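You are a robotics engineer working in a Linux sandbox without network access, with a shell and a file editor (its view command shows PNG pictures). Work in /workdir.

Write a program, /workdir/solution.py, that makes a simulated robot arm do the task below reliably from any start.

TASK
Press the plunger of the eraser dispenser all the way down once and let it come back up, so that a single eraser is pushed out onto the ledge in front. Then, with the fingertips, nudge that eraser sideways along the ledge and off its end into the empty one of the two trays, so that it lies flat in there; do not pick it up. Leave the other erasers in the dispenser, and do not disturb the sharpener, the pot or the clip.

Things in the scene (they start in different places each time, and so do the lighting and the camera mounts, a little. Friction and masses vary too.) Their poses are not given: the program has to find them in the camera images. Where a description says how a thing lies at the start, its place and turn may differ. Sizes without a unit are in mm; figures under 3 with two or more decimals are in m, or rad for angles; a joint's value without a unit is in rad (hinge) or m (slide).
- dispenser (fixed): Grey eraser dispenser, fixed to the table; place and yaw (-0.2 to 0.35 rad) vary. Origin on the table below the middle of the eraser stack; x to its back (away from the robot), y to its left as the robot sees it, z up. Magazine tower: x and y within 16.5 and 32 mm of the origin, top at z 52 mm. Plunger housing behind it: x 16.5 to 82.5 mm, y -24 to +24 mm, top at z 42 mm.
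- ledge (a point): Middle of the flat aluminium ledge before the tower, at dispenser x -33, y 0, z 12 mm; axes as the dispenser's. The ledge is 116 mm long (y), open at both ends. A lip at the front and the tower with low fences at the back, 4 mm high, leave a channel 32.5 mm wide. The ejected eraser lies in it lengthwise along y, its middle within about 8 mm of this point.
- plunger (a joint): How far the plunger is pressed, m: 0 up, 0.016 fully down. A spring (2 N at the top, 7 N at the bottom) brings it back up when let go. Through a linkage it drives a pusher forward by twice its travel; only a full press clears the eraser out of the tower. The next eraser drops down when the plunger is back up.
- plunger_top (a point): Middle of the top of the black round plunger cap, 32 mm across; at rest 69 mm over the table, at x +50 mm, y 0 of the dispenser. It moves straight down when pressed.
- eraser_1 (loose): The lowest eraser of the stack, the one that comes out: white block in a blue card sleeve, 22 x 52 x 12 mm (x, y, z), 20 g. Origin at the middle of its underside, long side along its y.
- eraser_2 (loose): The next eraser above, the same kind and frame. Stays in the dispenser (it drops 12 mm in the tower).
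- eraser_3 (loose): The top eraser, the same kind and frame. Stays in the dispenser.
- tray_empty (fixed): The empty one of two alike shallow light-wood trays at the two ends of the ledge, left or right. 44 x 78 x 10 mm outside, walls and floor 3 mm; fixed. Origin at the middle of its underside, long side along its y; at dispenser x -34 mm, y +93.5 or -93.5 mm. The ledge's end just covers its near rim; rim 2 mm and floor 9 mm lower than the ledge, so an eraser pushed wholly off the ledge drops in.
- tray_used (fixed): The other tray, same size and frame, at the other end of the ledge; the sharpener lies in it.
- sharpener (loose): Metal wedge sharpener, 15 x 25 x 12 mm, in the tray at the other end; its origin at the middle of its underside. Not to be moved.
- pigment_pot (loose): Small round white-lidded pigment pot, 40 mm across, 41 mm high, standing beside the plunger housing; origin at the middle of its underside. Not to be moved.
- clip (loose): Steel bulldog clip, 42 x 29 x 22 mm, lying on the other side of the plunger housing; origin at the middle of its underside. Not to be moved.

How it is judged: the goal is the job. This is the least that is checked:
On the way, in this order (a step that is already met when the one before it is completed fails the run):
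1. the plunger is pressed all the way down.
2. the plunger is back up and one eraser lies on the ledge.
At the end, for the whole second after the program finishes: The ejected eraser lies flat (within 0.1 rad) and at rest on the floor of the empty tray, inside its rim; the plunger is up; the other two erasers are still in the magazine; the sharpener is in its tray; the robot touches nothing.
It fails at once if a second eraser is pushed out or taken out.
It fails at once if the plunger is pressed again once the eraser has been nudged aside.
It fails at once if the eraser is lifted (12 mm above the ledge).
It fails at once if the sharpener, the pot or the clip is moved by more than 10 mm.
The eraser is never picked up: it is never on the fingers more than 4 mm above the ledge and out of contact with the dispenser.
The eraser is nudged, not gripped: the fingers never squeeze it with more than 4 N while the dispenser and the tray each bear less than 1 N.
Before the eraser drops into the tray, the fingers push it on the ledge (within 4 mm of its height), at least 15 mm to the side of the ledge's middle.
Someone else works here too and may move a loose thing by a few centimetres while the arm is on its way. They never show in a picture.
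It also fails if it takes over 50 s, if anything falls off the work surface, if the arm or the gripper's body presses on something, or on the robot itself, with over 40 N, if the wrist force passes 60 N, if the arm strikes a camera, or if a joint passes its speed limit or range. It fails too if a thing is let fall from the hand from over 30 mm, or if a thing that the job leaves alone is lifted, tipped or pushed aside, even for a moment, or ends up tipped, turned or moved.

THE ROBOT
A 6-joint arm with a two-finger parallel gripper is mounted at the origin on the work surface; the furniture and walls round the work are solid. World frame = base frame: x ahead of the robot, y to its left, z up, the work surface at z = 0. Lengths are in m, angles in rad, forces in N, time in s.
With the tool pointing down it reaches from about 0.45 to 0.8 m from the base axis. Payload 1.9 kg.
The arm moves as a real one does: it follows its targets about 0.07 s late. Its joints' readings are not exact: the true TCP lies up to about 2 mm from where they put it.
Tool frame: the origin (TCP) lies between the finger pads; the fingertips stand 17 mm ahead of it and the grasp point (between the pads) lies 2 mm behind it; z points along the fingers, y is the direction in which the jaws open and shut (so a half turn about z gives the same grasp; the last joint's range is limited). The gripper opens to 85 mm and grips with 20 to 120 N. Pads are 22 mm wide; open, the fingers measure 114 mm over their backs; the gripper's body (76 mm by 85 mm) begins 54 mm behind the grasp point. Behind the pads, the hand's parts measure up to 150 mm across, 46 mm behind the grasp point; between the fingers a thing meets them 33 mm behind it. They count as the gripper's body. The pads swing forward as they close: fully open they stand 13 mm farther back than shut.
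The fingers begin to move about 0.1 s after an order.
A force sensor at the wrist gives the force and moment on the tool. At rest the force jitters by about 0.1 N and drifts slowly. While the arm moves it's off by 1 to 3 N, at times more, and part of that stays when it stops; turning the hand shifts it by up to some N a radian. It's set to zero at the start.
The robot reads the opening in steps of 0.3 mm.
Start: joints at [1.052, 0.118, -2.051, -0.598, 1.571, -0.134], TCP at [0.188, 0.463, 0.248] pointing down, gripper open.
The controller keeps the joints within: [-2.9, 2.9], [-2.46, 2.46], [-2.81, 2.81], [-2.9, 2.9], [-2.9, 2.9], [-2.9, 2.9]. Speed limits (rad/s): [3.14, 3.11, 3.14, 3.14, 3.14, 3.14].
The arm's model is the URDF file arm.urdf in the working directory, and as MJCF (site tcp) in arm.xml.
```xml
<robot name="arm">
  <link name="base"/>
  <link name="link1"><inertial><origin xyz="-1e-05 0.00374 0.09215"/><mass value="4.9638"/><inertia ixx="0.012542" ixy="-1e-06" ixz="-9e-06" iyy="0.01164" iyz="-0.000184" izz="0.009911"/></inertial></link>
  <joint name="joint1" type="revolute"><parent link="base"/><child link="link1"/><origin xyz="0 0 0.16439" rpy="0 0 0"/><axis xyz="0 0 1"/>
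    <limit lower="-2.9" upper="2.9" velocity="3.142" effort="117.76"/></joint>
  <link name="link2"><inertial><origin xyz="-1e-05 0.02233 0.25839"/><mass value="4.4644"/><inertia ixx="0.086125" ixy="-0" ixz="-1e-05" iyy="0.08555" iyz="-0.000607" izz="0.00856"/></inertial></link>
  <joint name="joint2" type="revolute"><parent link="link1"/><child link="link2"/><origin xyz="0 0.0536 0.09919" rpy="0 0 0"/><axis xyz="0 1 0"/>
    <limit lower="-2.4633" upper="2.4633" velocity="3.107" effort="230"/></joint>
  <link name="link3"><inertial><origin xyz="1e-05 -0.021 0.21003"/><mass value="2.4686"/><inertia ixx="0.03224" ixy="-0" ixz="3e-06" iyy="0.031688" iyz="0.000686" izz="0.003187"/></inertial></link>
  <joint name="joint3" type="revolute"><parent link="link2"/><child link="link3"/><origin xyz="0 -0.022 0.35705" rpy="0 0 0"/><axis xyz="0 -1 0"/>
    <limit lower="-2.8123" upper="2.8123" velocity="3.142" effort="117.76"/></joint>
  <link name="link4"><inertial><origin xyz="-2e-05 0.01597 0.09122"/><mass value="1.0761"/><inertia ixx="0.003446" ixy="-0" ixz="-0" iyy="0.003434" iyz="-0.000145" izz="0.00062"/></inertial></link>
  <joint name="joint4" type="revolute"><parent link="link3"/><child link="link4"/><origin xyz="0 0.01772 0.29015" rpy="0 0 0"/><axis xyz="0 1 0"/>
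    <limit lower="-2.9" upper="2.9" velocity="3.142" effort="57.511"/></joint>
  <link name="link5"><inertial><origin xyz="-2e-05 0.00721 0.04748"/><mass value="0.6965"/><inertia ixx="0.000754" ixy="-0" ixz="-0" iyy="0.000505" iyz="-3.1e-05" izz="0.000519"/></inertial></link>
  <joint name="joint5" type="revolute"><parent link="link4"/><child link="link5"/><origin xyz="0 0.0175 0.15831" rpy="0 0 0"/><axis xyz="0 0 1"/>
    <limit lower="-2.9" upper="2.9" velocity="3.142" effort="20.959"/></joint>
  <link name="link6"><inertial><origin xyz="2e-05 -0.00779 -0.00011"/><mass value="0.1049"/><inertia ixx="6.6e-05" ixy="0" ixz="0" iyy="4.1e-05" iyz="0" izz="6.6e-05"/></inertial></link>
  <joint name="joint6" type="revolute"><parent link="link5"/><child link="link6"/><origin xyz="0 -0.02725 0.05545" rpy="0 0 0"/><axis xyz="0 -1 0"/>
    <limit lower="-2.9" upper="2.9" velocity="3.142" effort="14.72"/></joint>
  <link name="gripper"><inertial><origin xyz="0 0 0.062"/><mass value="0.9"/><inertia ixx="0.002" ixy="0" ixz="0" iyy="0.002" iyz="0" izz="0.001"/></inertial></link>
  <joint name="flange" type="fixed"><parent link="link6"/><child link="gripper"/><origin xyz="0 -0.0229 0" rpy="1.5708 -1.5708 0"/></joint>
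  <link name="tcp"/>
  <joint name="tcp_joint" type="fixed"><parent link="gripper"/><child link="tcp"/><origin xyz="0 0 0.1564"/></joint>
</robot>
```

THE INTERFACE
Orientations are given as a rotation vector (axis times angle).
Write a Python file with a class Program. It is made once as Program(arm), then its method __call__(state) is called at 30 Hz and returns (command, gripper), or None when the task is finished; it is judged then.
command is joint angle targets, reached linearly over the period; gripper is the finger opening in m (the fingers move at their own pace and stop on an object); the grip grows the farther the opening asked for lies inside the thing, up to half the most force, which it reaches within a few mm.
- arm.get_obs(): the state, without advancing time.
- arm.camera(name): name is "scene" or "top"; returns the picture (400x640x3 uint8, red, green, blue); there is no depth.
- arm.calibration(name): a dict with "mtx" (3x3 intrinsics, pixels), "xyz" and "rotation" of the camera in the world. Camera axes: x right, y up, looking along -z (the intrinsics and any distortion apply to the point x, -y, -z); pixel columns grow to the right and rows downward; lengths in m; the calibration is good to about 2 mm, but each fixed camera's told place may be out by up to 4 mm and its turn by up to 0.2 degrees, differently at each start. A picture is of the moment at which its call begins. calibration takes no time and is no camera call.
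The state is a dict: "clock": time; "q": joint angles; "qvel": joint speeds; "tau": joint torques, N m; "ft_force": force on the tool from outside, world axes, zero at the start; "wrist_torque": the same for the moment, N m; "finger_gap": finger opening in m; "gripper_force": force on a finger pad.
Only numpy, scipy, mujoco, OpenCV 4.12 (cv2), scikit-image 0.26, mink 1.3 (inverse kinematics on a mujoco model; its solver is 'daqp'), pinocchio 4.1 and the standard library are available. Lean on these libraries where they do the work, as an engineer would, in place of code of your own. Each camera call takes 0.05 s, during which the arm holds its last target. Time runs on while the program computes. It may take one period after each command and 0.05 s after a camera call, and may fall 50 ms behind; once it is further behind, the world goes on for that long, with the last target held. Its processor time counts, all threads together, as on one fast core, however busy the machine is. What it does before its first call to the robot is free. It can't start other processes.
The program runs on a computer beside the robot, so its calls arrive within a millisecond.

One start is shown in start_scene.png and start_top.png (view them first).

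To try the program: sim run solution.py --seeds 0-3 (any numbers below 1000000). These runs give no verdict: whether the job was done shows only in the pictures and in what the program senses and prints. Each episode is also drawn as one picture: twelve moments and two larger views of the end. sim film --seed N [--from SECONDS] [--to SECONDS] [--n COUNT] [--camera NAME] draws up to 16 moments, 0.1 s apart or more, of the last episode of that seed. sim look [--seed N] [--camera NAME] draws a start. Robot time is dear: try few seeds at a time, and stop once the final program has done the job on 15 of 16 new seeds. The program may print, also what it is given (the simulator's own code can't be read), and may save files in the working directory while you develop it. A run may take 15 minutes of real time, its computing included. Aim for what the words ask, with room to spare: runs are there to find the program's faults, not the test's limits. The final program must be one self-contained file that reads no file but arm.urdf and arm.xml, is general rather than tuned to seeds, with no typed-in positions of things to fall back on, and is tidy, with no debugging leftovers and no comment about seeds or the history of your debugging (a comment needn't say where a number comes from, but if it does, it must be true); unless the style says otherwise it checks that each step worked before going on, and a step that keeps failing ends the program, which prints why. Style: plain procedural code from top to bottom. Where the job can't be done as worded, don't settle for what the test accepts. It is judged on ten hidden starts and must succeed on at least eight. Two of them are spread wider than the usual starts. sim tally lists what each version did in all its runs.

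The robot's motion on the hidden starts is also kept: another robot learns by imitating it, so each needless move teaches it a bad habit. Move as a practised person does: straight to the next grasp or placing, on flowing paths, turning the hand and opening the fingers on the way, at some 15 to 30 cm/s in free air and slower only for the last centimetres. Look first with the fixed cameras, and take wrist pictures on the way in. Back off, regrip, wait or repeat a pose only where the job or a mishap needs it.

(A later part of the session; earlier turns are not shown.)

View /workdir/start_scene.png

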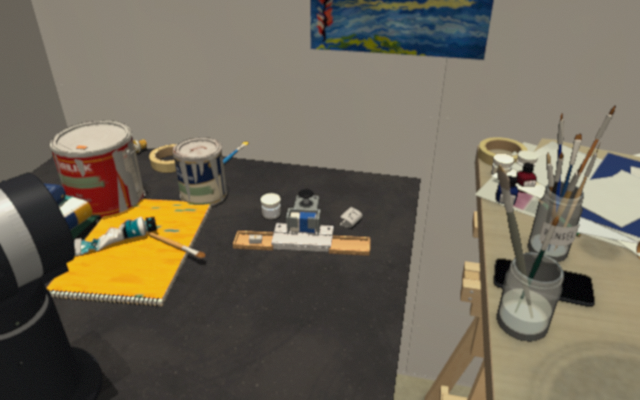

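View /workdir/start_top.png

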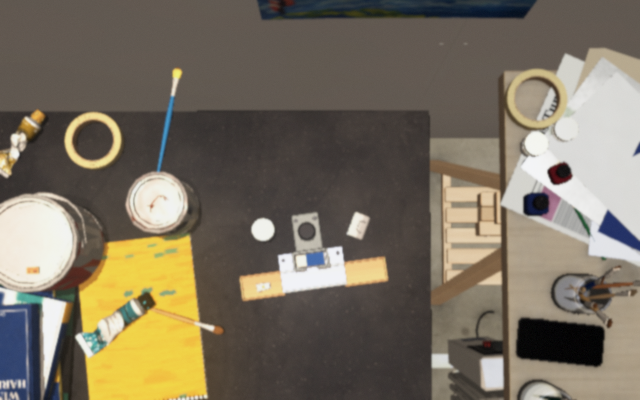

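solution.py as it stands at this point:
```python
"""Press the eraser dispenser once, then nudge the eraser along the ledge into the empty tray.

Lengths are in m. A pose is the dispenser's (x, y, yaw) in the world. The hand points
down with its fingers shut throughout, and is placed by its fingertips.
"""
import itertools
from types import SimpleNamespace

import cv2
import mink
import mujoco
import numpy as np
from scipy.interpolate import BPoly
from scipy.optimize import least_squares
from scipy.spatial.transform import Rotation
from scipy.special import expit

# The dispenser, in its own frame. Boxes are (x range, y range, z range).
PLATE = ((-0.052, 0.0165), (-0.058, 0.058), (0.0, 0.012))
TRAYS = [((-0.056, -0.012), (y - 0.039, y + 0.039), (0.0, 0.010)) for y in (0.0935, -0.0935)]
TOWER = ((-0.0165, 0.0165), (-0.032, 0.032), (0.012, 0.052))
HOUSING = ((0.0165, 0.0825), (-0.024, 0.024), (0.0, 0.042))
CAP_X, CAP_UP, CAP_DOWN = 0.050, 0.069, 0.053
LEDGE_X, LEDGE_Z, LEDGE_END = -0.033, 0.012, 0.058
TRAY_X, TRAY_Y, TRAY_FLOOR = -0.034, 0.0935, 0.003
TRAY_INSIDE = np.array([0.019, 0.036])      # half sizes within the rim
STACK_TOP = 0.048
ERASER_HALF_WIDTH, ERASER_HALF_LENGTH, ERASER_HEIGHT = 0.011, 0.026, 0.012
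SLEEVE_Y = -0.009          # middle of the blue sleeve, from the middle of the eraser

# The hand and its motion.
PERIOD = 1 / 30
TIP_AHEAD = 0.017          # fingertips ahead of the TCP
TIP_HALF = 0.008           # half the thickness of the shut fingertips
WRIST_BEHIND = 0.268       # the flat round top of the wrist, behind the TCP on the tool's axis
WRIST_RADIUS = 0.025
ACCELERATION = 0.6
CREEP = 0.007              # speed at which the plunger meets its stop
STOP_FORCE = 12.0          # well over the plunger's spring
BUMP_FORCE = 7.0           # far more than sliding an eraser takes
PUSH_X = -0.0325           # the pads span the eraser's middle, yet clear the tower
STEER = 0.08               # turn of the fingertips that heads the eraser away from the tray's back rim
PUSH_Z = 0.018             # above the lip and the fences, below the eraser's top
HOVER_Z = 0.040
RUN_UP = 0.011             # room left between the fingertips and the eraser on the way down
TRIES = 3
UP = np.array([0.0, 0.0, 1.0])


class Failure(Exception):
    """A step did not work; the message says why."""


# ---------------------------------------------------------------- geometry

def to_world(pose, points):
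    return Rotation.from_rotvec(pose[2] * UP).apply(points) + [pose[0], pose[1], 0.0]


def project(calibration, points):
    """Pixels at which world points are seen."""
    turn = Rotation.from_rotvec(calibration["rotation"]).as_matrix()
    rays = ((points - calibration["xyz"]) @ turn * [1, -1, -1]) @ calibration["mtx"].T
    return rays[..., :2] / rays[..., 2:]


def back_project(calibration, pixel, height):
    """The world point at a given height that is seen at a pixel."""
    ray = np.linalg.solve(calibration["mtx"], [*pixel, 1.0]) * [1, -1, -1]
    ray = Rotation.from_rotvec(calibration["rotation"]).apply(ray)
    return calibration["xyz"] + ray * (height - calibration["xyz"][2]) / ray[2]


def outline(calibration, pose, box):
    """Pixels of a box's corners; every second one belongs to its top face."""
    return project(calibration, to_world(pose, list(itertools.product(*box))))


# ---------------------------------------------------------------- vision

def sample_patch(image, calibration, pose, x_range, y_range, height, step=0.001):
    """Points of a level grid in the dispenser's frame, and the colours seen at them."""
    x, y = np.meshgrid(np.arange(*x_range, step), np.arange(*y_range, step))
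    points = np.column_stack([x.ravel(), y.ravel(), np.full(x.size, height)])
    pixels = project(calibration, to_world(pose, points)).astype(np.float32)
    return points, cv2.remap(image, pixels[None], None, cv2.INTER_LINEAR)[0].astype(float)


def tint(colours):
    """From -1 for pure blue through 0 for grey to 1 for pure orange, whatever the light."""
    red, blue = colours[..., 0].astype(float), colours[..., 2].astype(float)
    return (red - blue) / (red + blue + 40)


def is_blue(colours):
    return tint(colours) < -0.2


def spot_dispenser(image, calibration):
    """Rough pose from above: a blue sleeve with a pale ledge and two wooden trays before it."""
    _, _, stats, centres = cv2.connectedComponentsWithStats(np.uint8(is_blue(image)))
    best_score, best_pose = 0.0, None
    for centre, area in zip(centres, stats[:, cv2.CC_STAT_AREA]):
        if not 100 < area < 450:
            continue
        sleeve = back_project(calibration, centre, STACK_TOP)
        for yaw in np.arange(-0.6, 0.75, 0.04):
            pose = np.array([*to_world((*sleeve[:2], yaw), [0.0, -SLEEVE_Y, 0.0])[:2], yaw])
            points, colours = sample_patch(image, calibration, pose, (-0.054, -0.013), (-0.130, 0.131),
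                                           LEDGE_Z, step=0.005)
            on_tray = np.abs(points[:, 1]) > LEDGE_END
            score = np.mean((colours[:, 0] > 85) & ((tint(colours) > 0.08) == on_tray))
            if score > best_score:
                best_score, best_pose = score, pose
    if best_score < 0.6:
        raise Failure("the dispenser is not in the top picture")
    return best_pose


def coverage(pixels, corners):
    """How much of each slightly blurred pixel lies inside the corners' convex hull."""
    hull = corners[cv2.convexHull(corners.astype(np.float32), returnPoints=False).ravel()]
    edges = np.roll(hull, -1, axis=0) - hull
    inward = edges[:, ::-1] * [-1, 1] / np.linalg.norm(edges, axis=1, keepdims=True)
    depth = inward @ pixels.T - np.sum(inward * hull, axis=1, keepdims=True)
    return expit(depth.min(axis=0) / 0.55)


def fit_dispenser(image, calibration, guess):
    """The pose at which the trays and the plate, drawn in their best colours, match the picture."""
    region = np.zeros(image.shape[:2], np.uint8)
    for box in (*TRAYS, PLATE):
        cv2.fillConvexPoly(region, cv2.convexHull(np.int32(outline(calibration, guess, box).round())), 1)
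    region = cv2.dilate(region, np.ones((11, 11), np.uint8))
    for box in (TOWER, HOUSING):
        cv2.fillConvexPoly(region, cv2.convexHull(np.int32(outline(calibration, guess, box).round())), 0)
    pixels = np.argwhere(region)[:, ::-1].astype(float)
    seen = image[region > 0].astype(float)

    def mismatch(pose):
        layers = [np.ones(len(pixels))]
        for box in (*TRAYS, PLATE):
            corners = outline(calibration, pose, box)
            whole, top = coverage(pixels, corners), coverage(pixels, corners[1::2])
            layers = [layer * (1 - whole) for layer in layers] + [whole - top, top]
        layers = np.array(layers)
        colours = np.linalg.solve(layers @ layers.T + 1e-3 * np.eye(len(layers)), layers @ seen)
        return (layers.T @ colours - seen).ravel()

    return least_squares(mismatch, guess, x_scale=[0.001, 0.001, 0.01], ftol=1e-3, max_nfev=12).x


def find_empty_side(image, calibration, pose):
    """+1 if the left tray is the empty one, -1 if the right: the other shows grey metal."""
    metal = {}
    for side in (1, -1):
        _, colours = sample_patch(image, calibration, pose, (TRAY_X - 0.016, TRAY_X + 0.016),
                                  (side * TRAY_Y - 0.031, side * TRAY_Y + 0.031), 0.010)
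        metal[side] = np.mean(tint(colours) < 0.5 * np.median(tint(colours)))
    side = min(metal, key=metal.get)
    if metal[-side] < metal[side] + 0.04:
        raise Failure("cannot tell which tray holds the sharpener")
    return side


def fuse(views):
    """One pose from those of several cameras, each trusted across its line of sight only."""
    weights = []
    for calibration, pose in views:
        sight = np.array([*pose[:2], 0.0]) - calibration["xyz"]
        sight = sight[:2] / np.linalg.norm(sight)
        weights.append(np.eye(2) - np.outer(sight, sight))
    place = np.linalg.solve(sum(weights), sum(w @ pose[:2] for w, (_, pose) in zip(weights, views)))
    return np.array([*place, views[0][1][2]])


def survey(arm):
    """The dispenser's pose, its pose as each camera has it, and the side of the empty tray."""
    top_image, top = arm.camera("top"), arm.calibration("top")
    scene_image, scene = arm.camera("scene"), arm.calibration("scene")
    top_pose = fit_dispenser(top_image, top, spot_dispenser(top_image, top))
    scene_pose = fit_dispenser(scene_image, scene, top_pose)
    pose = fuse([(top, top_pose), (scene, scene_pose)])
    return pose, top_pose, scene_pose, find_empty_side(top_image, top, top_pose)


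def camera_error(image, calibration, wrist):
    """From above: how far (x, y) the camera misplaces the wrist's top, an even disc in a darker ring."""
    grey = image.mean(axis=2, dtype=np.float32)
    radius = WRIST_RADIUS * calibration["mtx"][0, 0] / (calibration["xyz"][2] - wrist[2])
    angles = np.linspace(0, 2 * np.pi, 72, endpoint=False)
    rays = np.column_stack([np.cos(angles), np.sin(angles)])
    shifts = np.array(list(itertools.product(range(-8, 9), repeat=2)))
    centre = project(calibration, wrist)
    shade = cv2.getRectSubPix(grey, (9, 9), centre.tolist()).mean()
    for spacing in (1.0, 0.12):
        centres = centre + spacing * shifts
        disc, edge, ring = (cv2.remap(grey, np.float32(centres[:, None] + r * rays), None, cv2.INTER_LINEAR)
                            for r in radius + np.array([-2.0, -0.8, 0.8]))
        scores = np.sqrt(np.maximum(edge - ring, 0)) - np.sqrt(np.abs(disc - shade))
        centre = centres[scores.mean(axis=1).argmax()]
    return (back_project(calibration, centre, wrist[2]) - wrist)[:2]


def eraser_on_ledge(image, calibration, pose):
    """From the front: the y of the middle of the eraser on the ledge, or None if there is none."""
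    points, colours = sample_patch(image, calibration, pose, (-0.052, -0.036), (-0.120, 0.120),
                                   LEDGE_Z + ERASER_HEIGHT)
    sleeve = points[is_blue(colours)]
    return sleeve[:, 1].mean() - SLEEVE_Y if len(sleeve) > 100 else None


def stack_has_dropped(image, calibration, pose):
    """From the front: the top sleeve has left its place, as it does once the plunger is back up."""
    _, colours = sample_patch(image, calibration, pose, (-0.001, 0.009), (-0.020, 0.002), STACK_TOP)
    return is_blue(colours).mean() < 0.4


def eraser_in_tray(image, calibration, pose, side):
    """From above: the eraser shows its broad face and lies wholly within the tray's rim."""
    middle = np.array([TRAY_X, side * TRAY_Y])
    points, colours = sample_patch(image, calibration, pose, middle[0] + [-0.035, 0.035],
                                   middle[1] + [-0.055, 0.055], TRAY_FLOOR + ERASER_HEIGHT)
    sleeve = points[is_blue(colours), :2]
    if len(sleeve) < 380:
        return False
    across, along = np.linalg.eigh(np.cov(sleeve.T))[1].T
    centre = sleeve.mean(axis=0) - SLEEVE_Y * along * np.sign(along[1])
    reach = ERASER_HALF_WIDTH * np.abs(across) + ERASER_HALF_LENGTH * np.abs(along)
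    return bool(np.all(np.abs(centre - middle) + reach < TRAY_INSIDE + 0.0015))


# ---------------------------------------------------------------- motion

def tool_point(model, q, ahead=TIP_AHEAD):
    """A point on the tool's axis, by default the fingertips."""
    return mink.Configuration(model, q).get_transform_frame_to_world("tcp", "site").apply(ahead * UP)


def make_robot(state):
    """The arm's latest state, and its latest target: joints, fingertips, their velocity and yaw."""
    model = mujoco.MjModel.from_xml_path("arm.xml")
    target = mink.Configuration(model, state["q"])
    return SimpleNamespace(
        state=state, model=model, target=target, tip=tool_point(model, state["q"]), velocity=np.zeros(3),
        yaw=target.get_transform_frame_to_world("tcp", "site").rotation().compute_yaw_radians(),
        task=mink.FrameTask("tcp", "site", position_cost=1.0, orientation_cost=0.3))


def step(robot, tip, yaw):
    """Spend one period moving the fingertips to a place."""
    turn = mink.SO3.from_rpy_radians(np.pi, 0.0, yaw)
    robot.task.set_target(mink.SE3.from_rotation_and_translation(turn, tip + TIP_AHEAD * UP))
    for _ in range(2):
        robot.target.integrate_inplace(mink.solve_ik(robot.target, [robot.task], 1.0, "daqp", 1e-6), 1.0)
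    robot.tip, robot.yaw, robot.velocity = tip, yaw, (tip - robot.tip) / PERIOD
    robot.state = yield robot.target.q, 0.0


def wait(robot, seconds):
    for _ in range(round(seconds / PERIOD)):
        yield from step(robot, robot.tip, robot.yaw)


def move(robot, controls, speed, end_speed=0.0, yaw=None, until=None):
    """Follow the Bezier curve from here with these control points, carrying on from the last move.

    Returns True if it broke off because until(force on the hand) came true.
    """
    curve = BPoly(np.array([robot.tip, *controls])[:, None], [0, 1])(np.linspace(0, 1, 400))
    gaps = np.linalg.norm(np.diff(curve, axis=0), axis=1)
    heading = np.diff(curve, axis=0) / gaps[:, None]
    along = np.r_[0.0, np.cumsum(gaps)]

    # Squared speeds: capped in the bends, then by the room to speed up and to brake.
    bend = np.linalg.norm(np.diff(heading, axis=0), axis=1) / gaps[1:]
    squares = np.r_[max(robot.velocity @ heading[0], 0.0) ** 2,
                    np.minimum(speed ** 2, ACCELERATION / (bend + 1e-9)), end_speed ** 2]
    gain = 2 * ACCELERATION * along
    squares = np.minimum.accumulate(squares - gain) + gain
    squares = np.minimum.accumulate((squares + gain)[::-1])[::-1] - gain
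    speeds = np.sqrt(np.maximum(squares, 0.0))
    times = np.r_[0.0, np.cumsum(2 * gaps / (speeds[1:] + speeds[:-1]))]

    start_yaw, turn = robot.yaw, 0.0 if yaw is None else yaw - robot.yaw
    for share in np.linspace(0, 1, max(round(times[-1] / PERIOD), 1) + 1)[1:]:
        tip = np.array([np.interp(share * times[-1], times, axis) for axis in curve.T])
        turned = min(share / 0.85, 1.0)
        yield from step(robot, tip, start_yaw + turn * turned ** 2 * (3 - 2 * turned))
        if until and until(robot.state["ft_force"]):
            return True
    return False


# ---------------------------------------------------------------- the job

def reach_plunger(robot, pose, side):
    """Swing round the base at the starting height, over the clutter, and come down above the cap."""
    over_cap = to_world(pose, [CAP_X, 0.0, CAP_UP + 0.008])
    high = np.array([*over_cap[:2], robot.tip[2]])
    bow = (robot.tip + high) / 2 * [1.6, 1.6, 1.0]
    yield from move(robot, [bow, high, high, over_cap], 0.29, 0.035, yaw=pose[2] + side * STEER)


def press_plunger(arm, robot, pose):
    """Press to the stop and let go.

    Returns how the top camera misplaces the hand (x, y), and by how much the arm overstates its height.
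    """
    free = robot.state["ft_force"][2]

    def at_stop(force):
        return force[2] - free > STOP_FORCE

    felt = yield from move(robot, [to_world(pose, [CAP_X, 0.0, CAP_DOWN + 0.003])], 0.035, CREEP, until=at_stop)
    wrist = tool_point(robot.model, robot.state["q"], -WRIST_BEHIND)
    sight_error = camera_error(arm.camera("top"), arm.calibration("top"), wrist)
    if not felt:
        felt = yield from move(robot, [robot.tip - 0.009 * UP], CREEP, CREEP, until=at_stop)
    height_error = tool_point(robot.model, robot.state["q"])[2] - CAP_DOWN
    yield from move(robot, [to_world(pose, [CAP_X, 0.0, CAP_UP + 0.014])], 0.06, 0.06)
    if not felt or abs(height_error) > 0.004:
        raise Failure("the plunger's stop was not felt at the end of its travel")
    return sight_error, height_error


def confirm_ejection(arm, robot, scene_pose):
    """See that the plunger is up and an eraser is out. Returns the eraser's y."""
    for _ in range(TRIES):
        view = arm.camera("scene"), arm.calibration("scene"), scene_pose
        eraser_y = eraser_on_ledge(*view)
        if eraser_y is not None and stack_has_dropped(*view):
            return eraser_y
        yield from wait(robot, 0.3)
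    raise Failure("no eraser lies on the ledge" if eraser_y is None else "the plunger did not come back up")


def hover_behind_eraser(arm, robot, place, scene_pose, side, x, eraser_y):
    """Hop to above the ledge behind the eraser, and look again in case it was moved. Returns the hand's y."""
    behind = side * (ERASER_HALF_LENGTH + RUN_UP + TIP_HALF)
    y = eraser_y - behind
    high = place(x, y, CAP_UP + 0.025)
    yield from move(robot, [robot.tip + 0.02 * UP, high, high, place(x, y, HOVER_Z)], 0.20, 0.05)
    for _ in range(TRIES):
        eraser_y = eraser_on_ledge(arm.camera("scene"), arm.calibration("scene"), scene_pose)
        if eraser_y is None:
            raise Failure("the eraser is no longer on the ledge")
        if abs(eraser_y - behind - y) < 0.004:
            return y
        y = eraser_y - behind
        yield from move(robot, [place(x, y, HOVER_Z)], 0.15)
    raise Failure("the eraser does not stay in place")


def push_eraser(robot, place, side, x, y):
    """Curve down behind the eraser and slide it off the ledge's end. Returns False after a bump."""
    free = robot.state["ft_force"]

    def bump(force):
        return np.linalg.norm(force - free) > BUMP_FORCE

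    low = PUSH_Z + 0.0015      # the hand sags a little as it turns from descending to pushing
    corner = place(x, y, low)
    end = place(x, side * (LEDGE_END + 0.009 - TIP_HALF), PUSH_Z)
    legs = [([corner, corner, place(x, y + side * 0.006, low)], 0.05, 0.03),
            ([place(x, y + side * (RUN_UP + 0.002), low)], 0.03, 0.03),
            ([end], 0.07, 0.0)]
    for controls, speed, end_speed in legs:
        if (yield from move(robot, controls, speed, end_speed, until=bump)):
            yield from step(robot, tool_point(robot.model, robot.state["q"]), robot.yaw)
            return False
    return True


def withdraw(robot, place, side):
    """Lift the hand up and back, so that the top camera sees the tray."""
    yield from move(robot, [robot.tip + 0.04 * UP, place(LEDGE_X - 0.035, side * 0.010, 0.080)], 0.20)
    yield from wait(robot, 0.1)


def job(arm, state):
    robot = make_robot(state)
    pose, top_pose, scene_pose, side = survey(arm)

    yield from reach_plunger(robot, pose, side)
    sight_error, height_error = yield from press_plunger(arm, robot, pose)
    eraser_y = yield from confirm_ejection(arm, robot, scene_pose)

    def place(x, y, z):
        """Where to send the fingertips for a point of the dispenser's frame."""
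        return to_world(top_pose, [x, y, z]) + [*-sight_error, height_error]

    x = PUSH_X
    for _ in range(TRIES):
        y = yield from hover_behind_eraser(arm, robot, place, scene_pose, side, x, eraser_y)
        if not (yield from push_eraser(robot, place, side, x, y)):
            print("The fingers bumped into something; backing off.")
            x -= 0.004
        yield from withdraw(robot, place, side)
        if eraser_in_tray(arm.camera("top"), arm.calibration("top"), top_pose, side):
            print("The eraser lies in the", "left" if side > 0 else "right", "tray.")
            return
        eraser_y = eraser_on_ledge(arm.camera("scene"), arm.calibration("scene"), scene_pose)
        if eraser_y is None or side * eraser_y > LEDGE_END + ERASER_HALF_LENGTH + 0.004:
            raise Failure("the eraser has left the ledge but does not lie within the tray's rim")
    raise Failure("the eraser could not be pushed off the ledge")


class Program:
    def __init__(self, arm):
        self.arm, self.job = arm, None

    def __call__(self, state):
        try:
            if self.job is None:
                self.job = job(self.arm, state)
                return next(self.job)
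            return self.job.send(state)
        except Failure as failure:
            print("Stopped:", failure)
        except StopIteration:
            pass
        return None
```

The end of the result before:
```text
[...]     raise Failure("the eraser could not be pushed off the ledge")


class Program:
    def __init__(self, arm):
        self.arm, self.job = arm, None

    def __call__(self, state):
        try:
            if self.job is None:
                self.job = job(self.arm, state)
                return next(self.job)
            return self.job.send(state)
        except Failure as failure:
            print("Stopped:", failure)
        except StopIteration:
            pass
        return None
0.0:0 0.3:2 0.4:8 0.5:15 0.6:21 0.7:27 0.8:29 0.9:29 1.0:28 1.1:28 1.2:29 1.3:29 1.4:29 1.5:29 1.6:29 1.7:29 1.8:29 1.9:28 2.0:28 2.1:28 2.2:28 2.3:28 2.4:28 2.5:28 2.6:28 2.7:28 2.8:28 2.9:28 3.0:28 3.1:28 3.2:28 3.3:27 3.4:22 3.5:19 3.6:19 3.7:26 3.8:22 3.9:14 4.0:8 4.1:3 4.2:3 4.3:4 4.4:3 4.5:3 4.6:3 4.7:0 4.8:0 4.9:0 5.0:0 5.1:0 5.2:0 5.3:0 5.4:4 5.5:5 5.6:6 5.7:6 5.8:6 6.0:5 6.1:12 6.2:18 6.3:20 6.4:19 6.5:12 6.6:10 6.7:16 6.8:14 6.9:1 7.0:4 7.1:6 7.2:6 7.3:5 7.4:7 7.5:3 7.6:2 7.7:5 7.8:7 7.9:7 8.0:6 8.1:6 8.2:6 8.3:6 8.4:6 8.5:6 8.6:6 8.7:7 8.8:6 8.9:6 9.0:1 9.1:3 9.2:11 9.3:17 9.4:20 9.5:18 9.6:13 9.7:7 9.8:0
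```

```bash
cd /workdir; python - <<'E'
s=open('solution.py').read()
def rep(a,b):
    global s
    assert s.count(a)==1,a
    s=s.replace(a,b)
rep("[bow, high, high, over_cap]","[bow, high + 0.02 * UP, over_cap]")
rep("[1.6, 1.6, 1.0]","[1.5, 1.5, 1.0]")
rep("Swing round the base at the starting height, over the clutter, and come down above the cap.","Swing round the base, high over the clutter, and curve down to just above the cap.")
rep('''    high = place(x, y, CAP_UP + 0.025)
    yield from move(robot, [robot.tip + 0.02 * UP, high, high, place(x, y, HOVER_Z)], 0.20, 0.05)''','''    yield from move(robot, [robot.tip + 0.025 * UP, place(x, y, CAP_UP + 0.040), place(x, y, HOVER_Z)], 0.20, 0.05)''')
rep("def withdraw(robot, place, side):","def withdraw(robot, place):")
rep("withdraw(robot, place, side)","withdraw(robot, place)")
rep("place(LEDGE_X - 0.035, side * 0.010, 0.080)","place(LEDGE_X - 0.040, SLEEVE_Y, 0.080)")
rep("so that the top camera sees the tray.","so that the top camera sees the sleeve in either tray.")
open('solution.py','w').write(s)
import numpy as np
from scipy.interpolate import BPoly
for cap in ([.5,-.29],[.67,-.22],[.55,-.17],[.62,-.15],[.44,-.35]):
    p=np.array([.188,.463,.231]);h=np.array([*cap,.231]);c=BPoly(np.array([p,(p+h)/2*[1.5,1.5,1],h+[0,0,.02],[*cap,.077]])[:,None],[0,1])(np.linspace(0,1,400))
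    big=np.hypot(c[:,0]-.48,c[:,1]-.185)<.08+.06;sm=np.hypot(c[:,0]-.543,c[:,1]+.012)<.05+.04
    print(cap,'minr %.3f len %.2f'%(np.hypot(c[:,0],c[:,1]).min(),np.linalg.norm(np.diff(c,axis=0),axis=1).sum()),c[big,2].min() if big.any() else 0,c[sm,2].min() if sm.any() else 0)
E
```

```text
[0.5, -0.29] minr 0.427 len 0.90 0.22684894485382748 0.21524278206713324
[0.67, -0.22] minr 0.488 len 0.93 0.2253402201838161 0.20958375856538855
[0.55, -0.17] minr 0.476 len 0.82 0.21834819350623402 0.17664931206666928
[0.62, -0.15] minr 0.493 len 0.85 0.21937553041150873 0.1817829622674471
[0.44, -0.35] minr 0.386 len 0.93 0.22996771469946592 0
```

```bash
cd /workdir; cat > ends.py <<'E'
import sys,glob,cv2,numpy as np
ims=[]
for s in range(int(sys.argv[1]),int(sys.argv[2])+1):
    im=cv2.imread(sorted(glob.glob('pics/film_*_%d.png'%s))[-1])[675:]
    a=cv2.resize(im[130:350,170:430],None,fx=1.8,fy=1.8,interpolation=cv2.INTER_CUBIC);b=cv2.resize(im[170:335,790:1010],None,fx=2.4,fy=2.4,interpolation=cv2.INTER_CUBIC)
    ims.append(cv2.putText(np.uint8(np.clip(np.hstack([a,b])*1.3,0,255)),str(s),(5,25),0,.8,(0,255,0),2))
cv2.imwrite('z.png',np.vstack([np.hstack(ims[i:i+2]) for i in range(0,len(ims),2)]))
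E
sim run solution.py --seeds 200-207 | grep -v drawn; python ends.py 200 207
```

View /workdir/z.png

```text
seed 200: ran (11.12 s, 0.23 s of it while the program computed)
  peaks (forces smoothed over 0.04 s; joint_speed as a share of its limit): {'wrist_N': 17.71, 'joint_speed': 0.2}
  printed:
    The eraser lies in the left tray.
seed 201: ran (11.07 s, 0.17 s of it while the program computed)
  peaks (forces smoothed over 0.04 s; joint_speed as a share of its limit): {'wrist_N': 18.09, 'joint_speed': 0.21}
  printed:
    The eraser lies in the left tray.
seed 202: ran (11.0 s, 0.2 s of it while the program computed)
  peaks (forces smoothed over 0.04 s; joint_speed as a share of its limit): {'wrist_N': 16.44, 'joint_speed': 0.26}
  printed:
    The eraser lies in the right tray.
seed 203: ran (11.35 s, 0.22 s of it while the program computed)
  peaks (forces smoothed over 0.04 s; joint_speed as a share of its limit): {'wrist_N': 17.33, 'joint_speed': 0.2}
  printed:
    The eraser lies in the left tray.
seed 204: ran (11.08 s, 0.05 s of it while the program computed)
  peaks (forces smoothed over 0.04 s; joint_speed as a share of its limit): {'wrist_N': 17.81, 'joint_speed': 0.22}
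  printed:
    The eraser lies in the left tray.
seed 205: ran (11.13 s, 0.23 s of it while the program computed)
  peaks (forces smoothed over 0.04 s; joint_speed as a share of its limit): {'wrist_N': 19.92, 'joint_speed': 0.22}
  printed:
    The eraser lies in the left tray.
seed 206: ran (11.36 s, 0.06 s of it while the program computed)
  peaks (forces smoothed over 0.04 s; joint_speed as a share of its limit): {'wrist_N': 16.19, 'joint_speed': 0.2}
  printed:
    The eraser lies in the left tray.
seed 207: ran (11.48 s, 0.15 s of it while the program computed)
  peaks (forces smoothed over 0.04 s; joint_speed as a share of its limit): {'wrist_N': 15.53, 'joint_speed': 0.2}
  printed:
    The eraser lies in the left tray.
8 run
```

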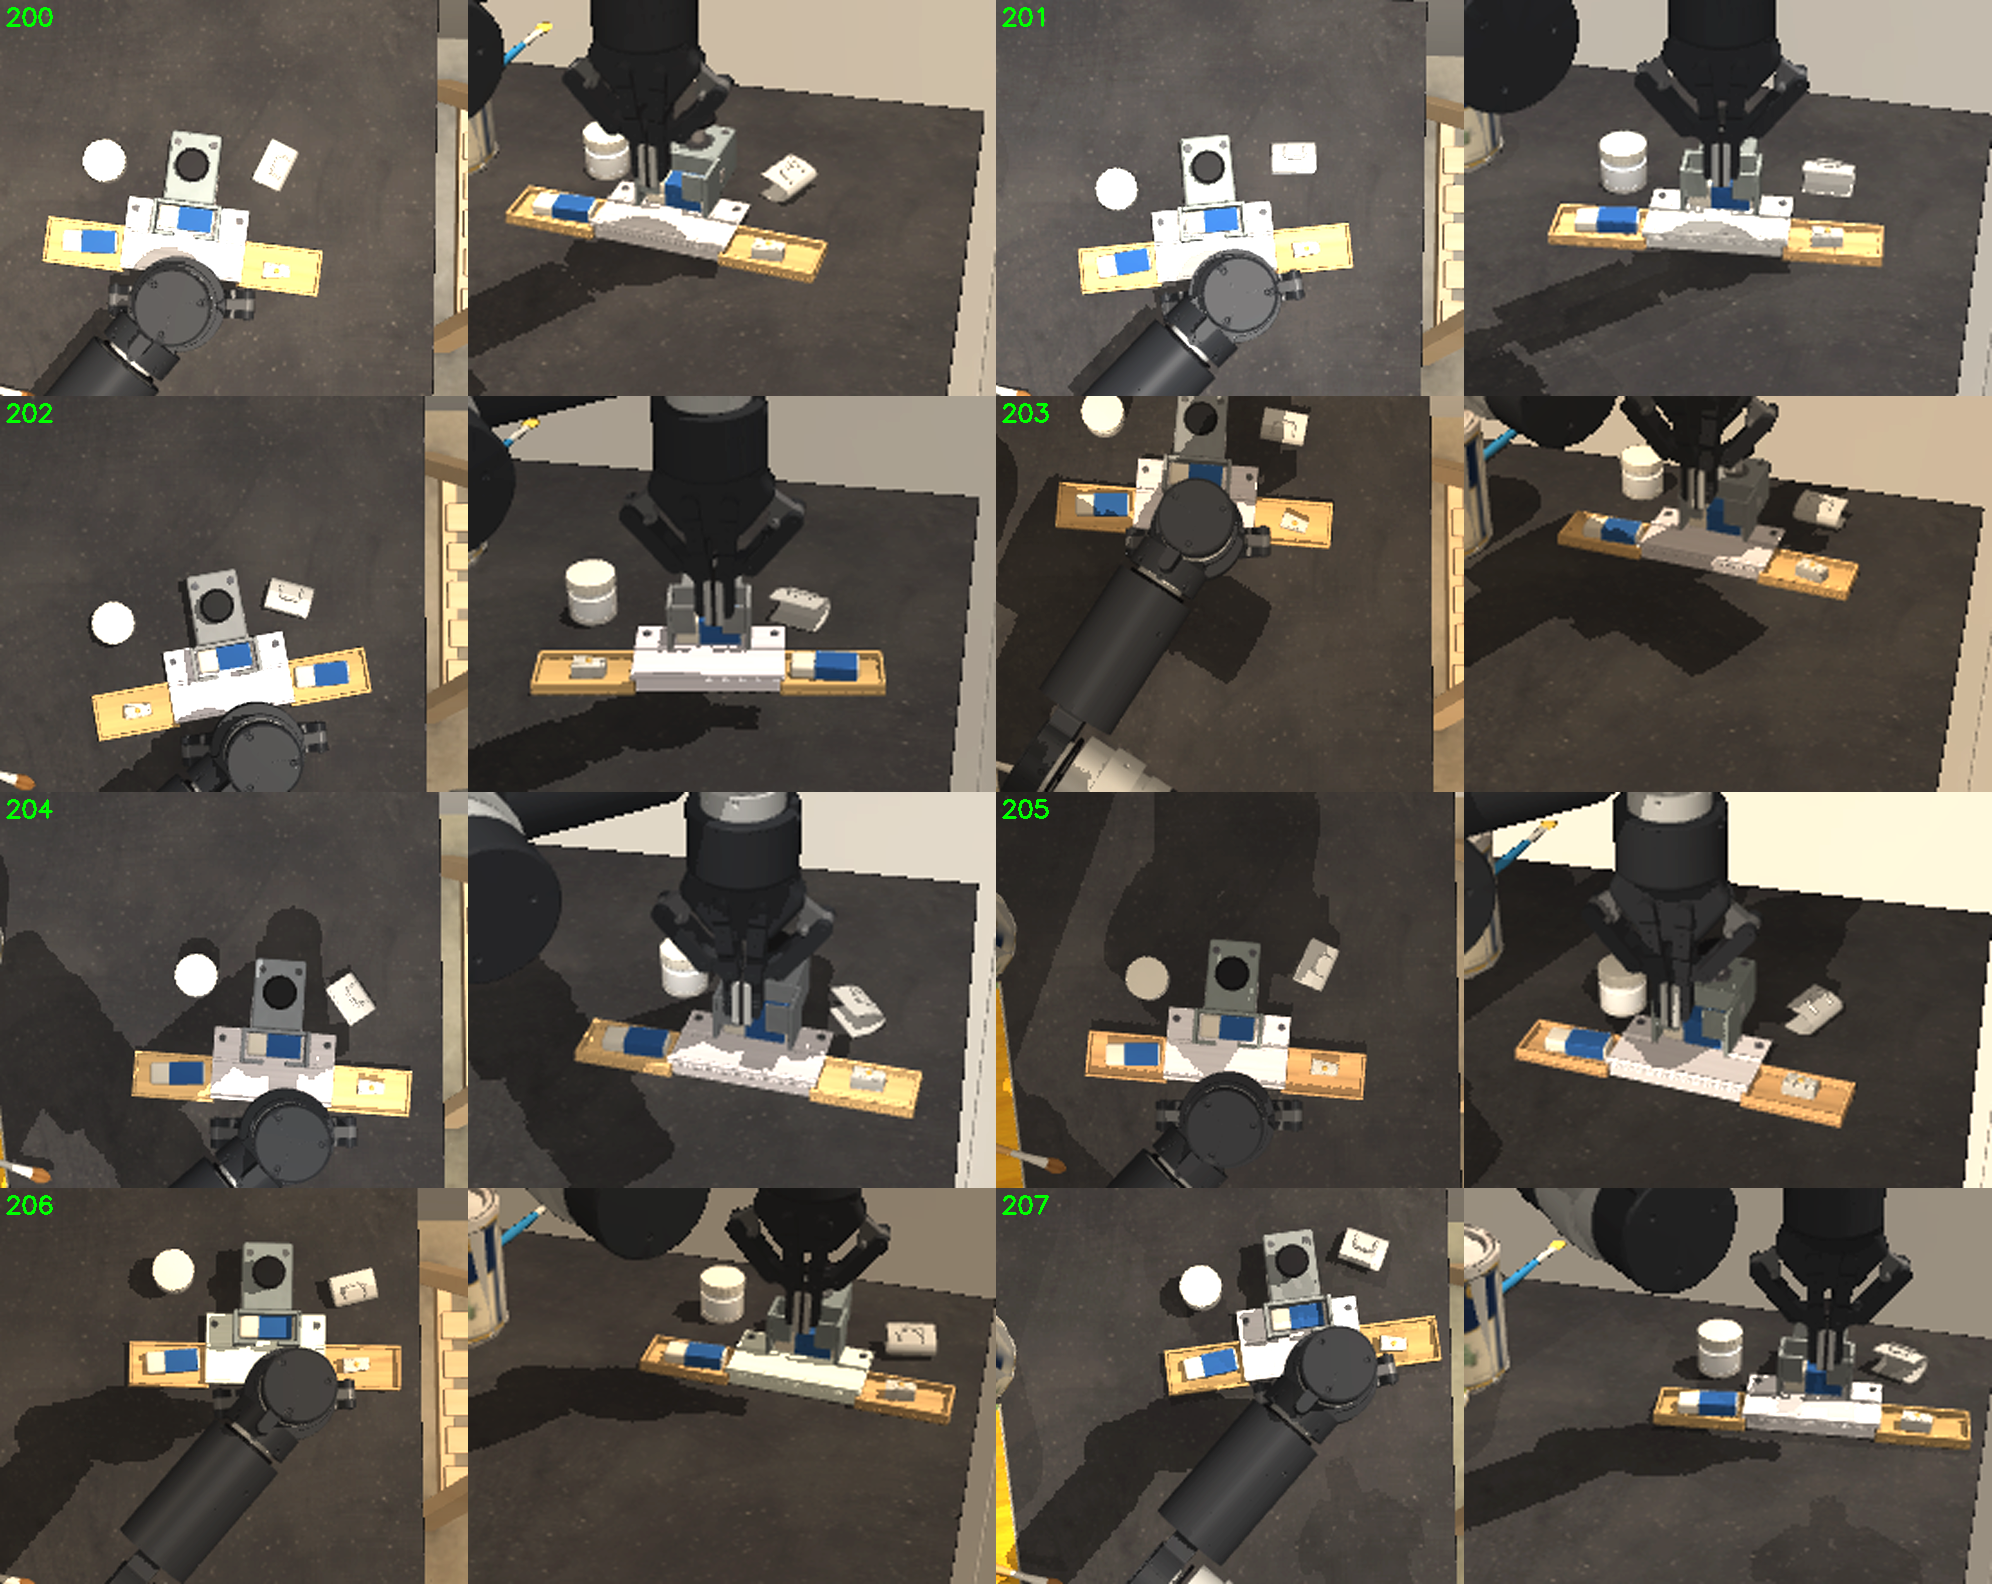

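```bash
cd /workdir; sim run solution.py --seeds 208-215 | grep -v drawn; python ends.py 208 215; sim tally; cp $(ls pics/film_*_212.png) y.png
```

View /workdir/z.png

View /workdir/y.png

```text
seed 208: ran (11.03 s, 0.27 s of it while the program computed)
  peaks (forces smoothed over 0.04 s; joint_speed as a share of its limit): {'wrist_N': 19.44, 'joint_speed': 0.21}
  printed:
    The eraser lies in the left tray.
seed 209: ran (11.12 s, 0.26 s of it while the program computed)
  peaks (forces smoothed over 0.04 s; joint_speed as a share of its limit): {'wrist_N': 19.01, 'joint_speed': 0.24}
  printed:
    The eraser lies in the right tray.
seed 210: ran (11.06 s, 0.19 s of it while the program computed)
  peaks (forces smoothed over 0.04 s; joint_speed as a share of its limit): {'wrist_N': 16.49, 'joint_speed': 0.25}
  printed:
    The eraser lies in the right tray.
seed 211: ran (11.33 s, 0.23 s of it while the program computed)
  peaks (forces smoothed over 0.04 s; joint_speed as a share of its limit): {'wrist_N': 18.46, 'joint_speed': 0.2}
  printed:
    The eraser lies in the left tray.
seed 212: ran (11.15 s, 0.17 s of it while the program computed)
  peaks (forces smoothed over 0.04 s; joint_speed as a share of its limit): {'wrist_N': 16.93, 'joint_speed': 0.22}
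  printed:
    Stopped: the eraser has left the ledge but does not lie within the tray's rim
seed 213: ran (11.38 s, 0.08 s of it while the program computed)
  peaks (forces smoothed over 0.04 s; joint_speed as a share of its limit): {'wrist_N': 16.16, 'joint_speed': 0.2}
  printed:
    The eraser lies in the left tray.
seed 214: ran (10.87 s, 0.07 s of it while the program computed)
  peaks (forces smoothed over 0.04 s; joint_speed as a share of its limit): {'wrist_N': 19.04, 'joint_speed': 0.25}
  printed:
    The eraser lies in the right tray.
seed 215: ran (11.21 s, 0.11 s of it while the program computed)
  peaks (forces smoothed over 0.04 s; joint_speed as a share of its limit): {'wrist_N': 16.99, 'joint_speed': 0.27}
  printed:
    The eraser lies in the right tray.
8 run
version 1, grab.py: 4 runs, on seeds 0-3; peak wrist force 0 N, highest fall 0 mm, largest shift of a thing to be left alone 0 mm
version 2, dev.py: 1 runs, on seeds 0; peak wrist force 25 N, highest fall 1 mm, largest shift of a thing to be left alone 0 mm
version 3, dev.py: 4 runs, on seeds 1-4; peak wrist force 19 N, highest fall 2 mm, largest shift of a thing to be left alone 0 mm
version 4, dev.py: 6 runs, on seeds 4-9; peak wrist force 19 N, highest fall 2 mm, largest shift of a thing to be left alone 0 mm
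version 5, dev.py: 1 runs, on seeds 110; peak wrist force 18 N, highest fall 1 mm, largest shift of a thing to be left alone 0 mm
version 6, dev.py: 1 runs, on seeds 102; peak wrist force 16 N, highest fall 1 mm, largest shift of a thing to be left alone 0 mm
version 7, dev.py: 1 runs, on seeds 13; peak wrist force 16 N, highest fall 0 mm, largest shift of a thing to be left alone 0 mm
version 8, solution.py as it stands: 16 runs, on seeds 200-215; peak wrist force 20 N, highest fall 2 mm, largest shift of a thing to be left alone 0 mm
```

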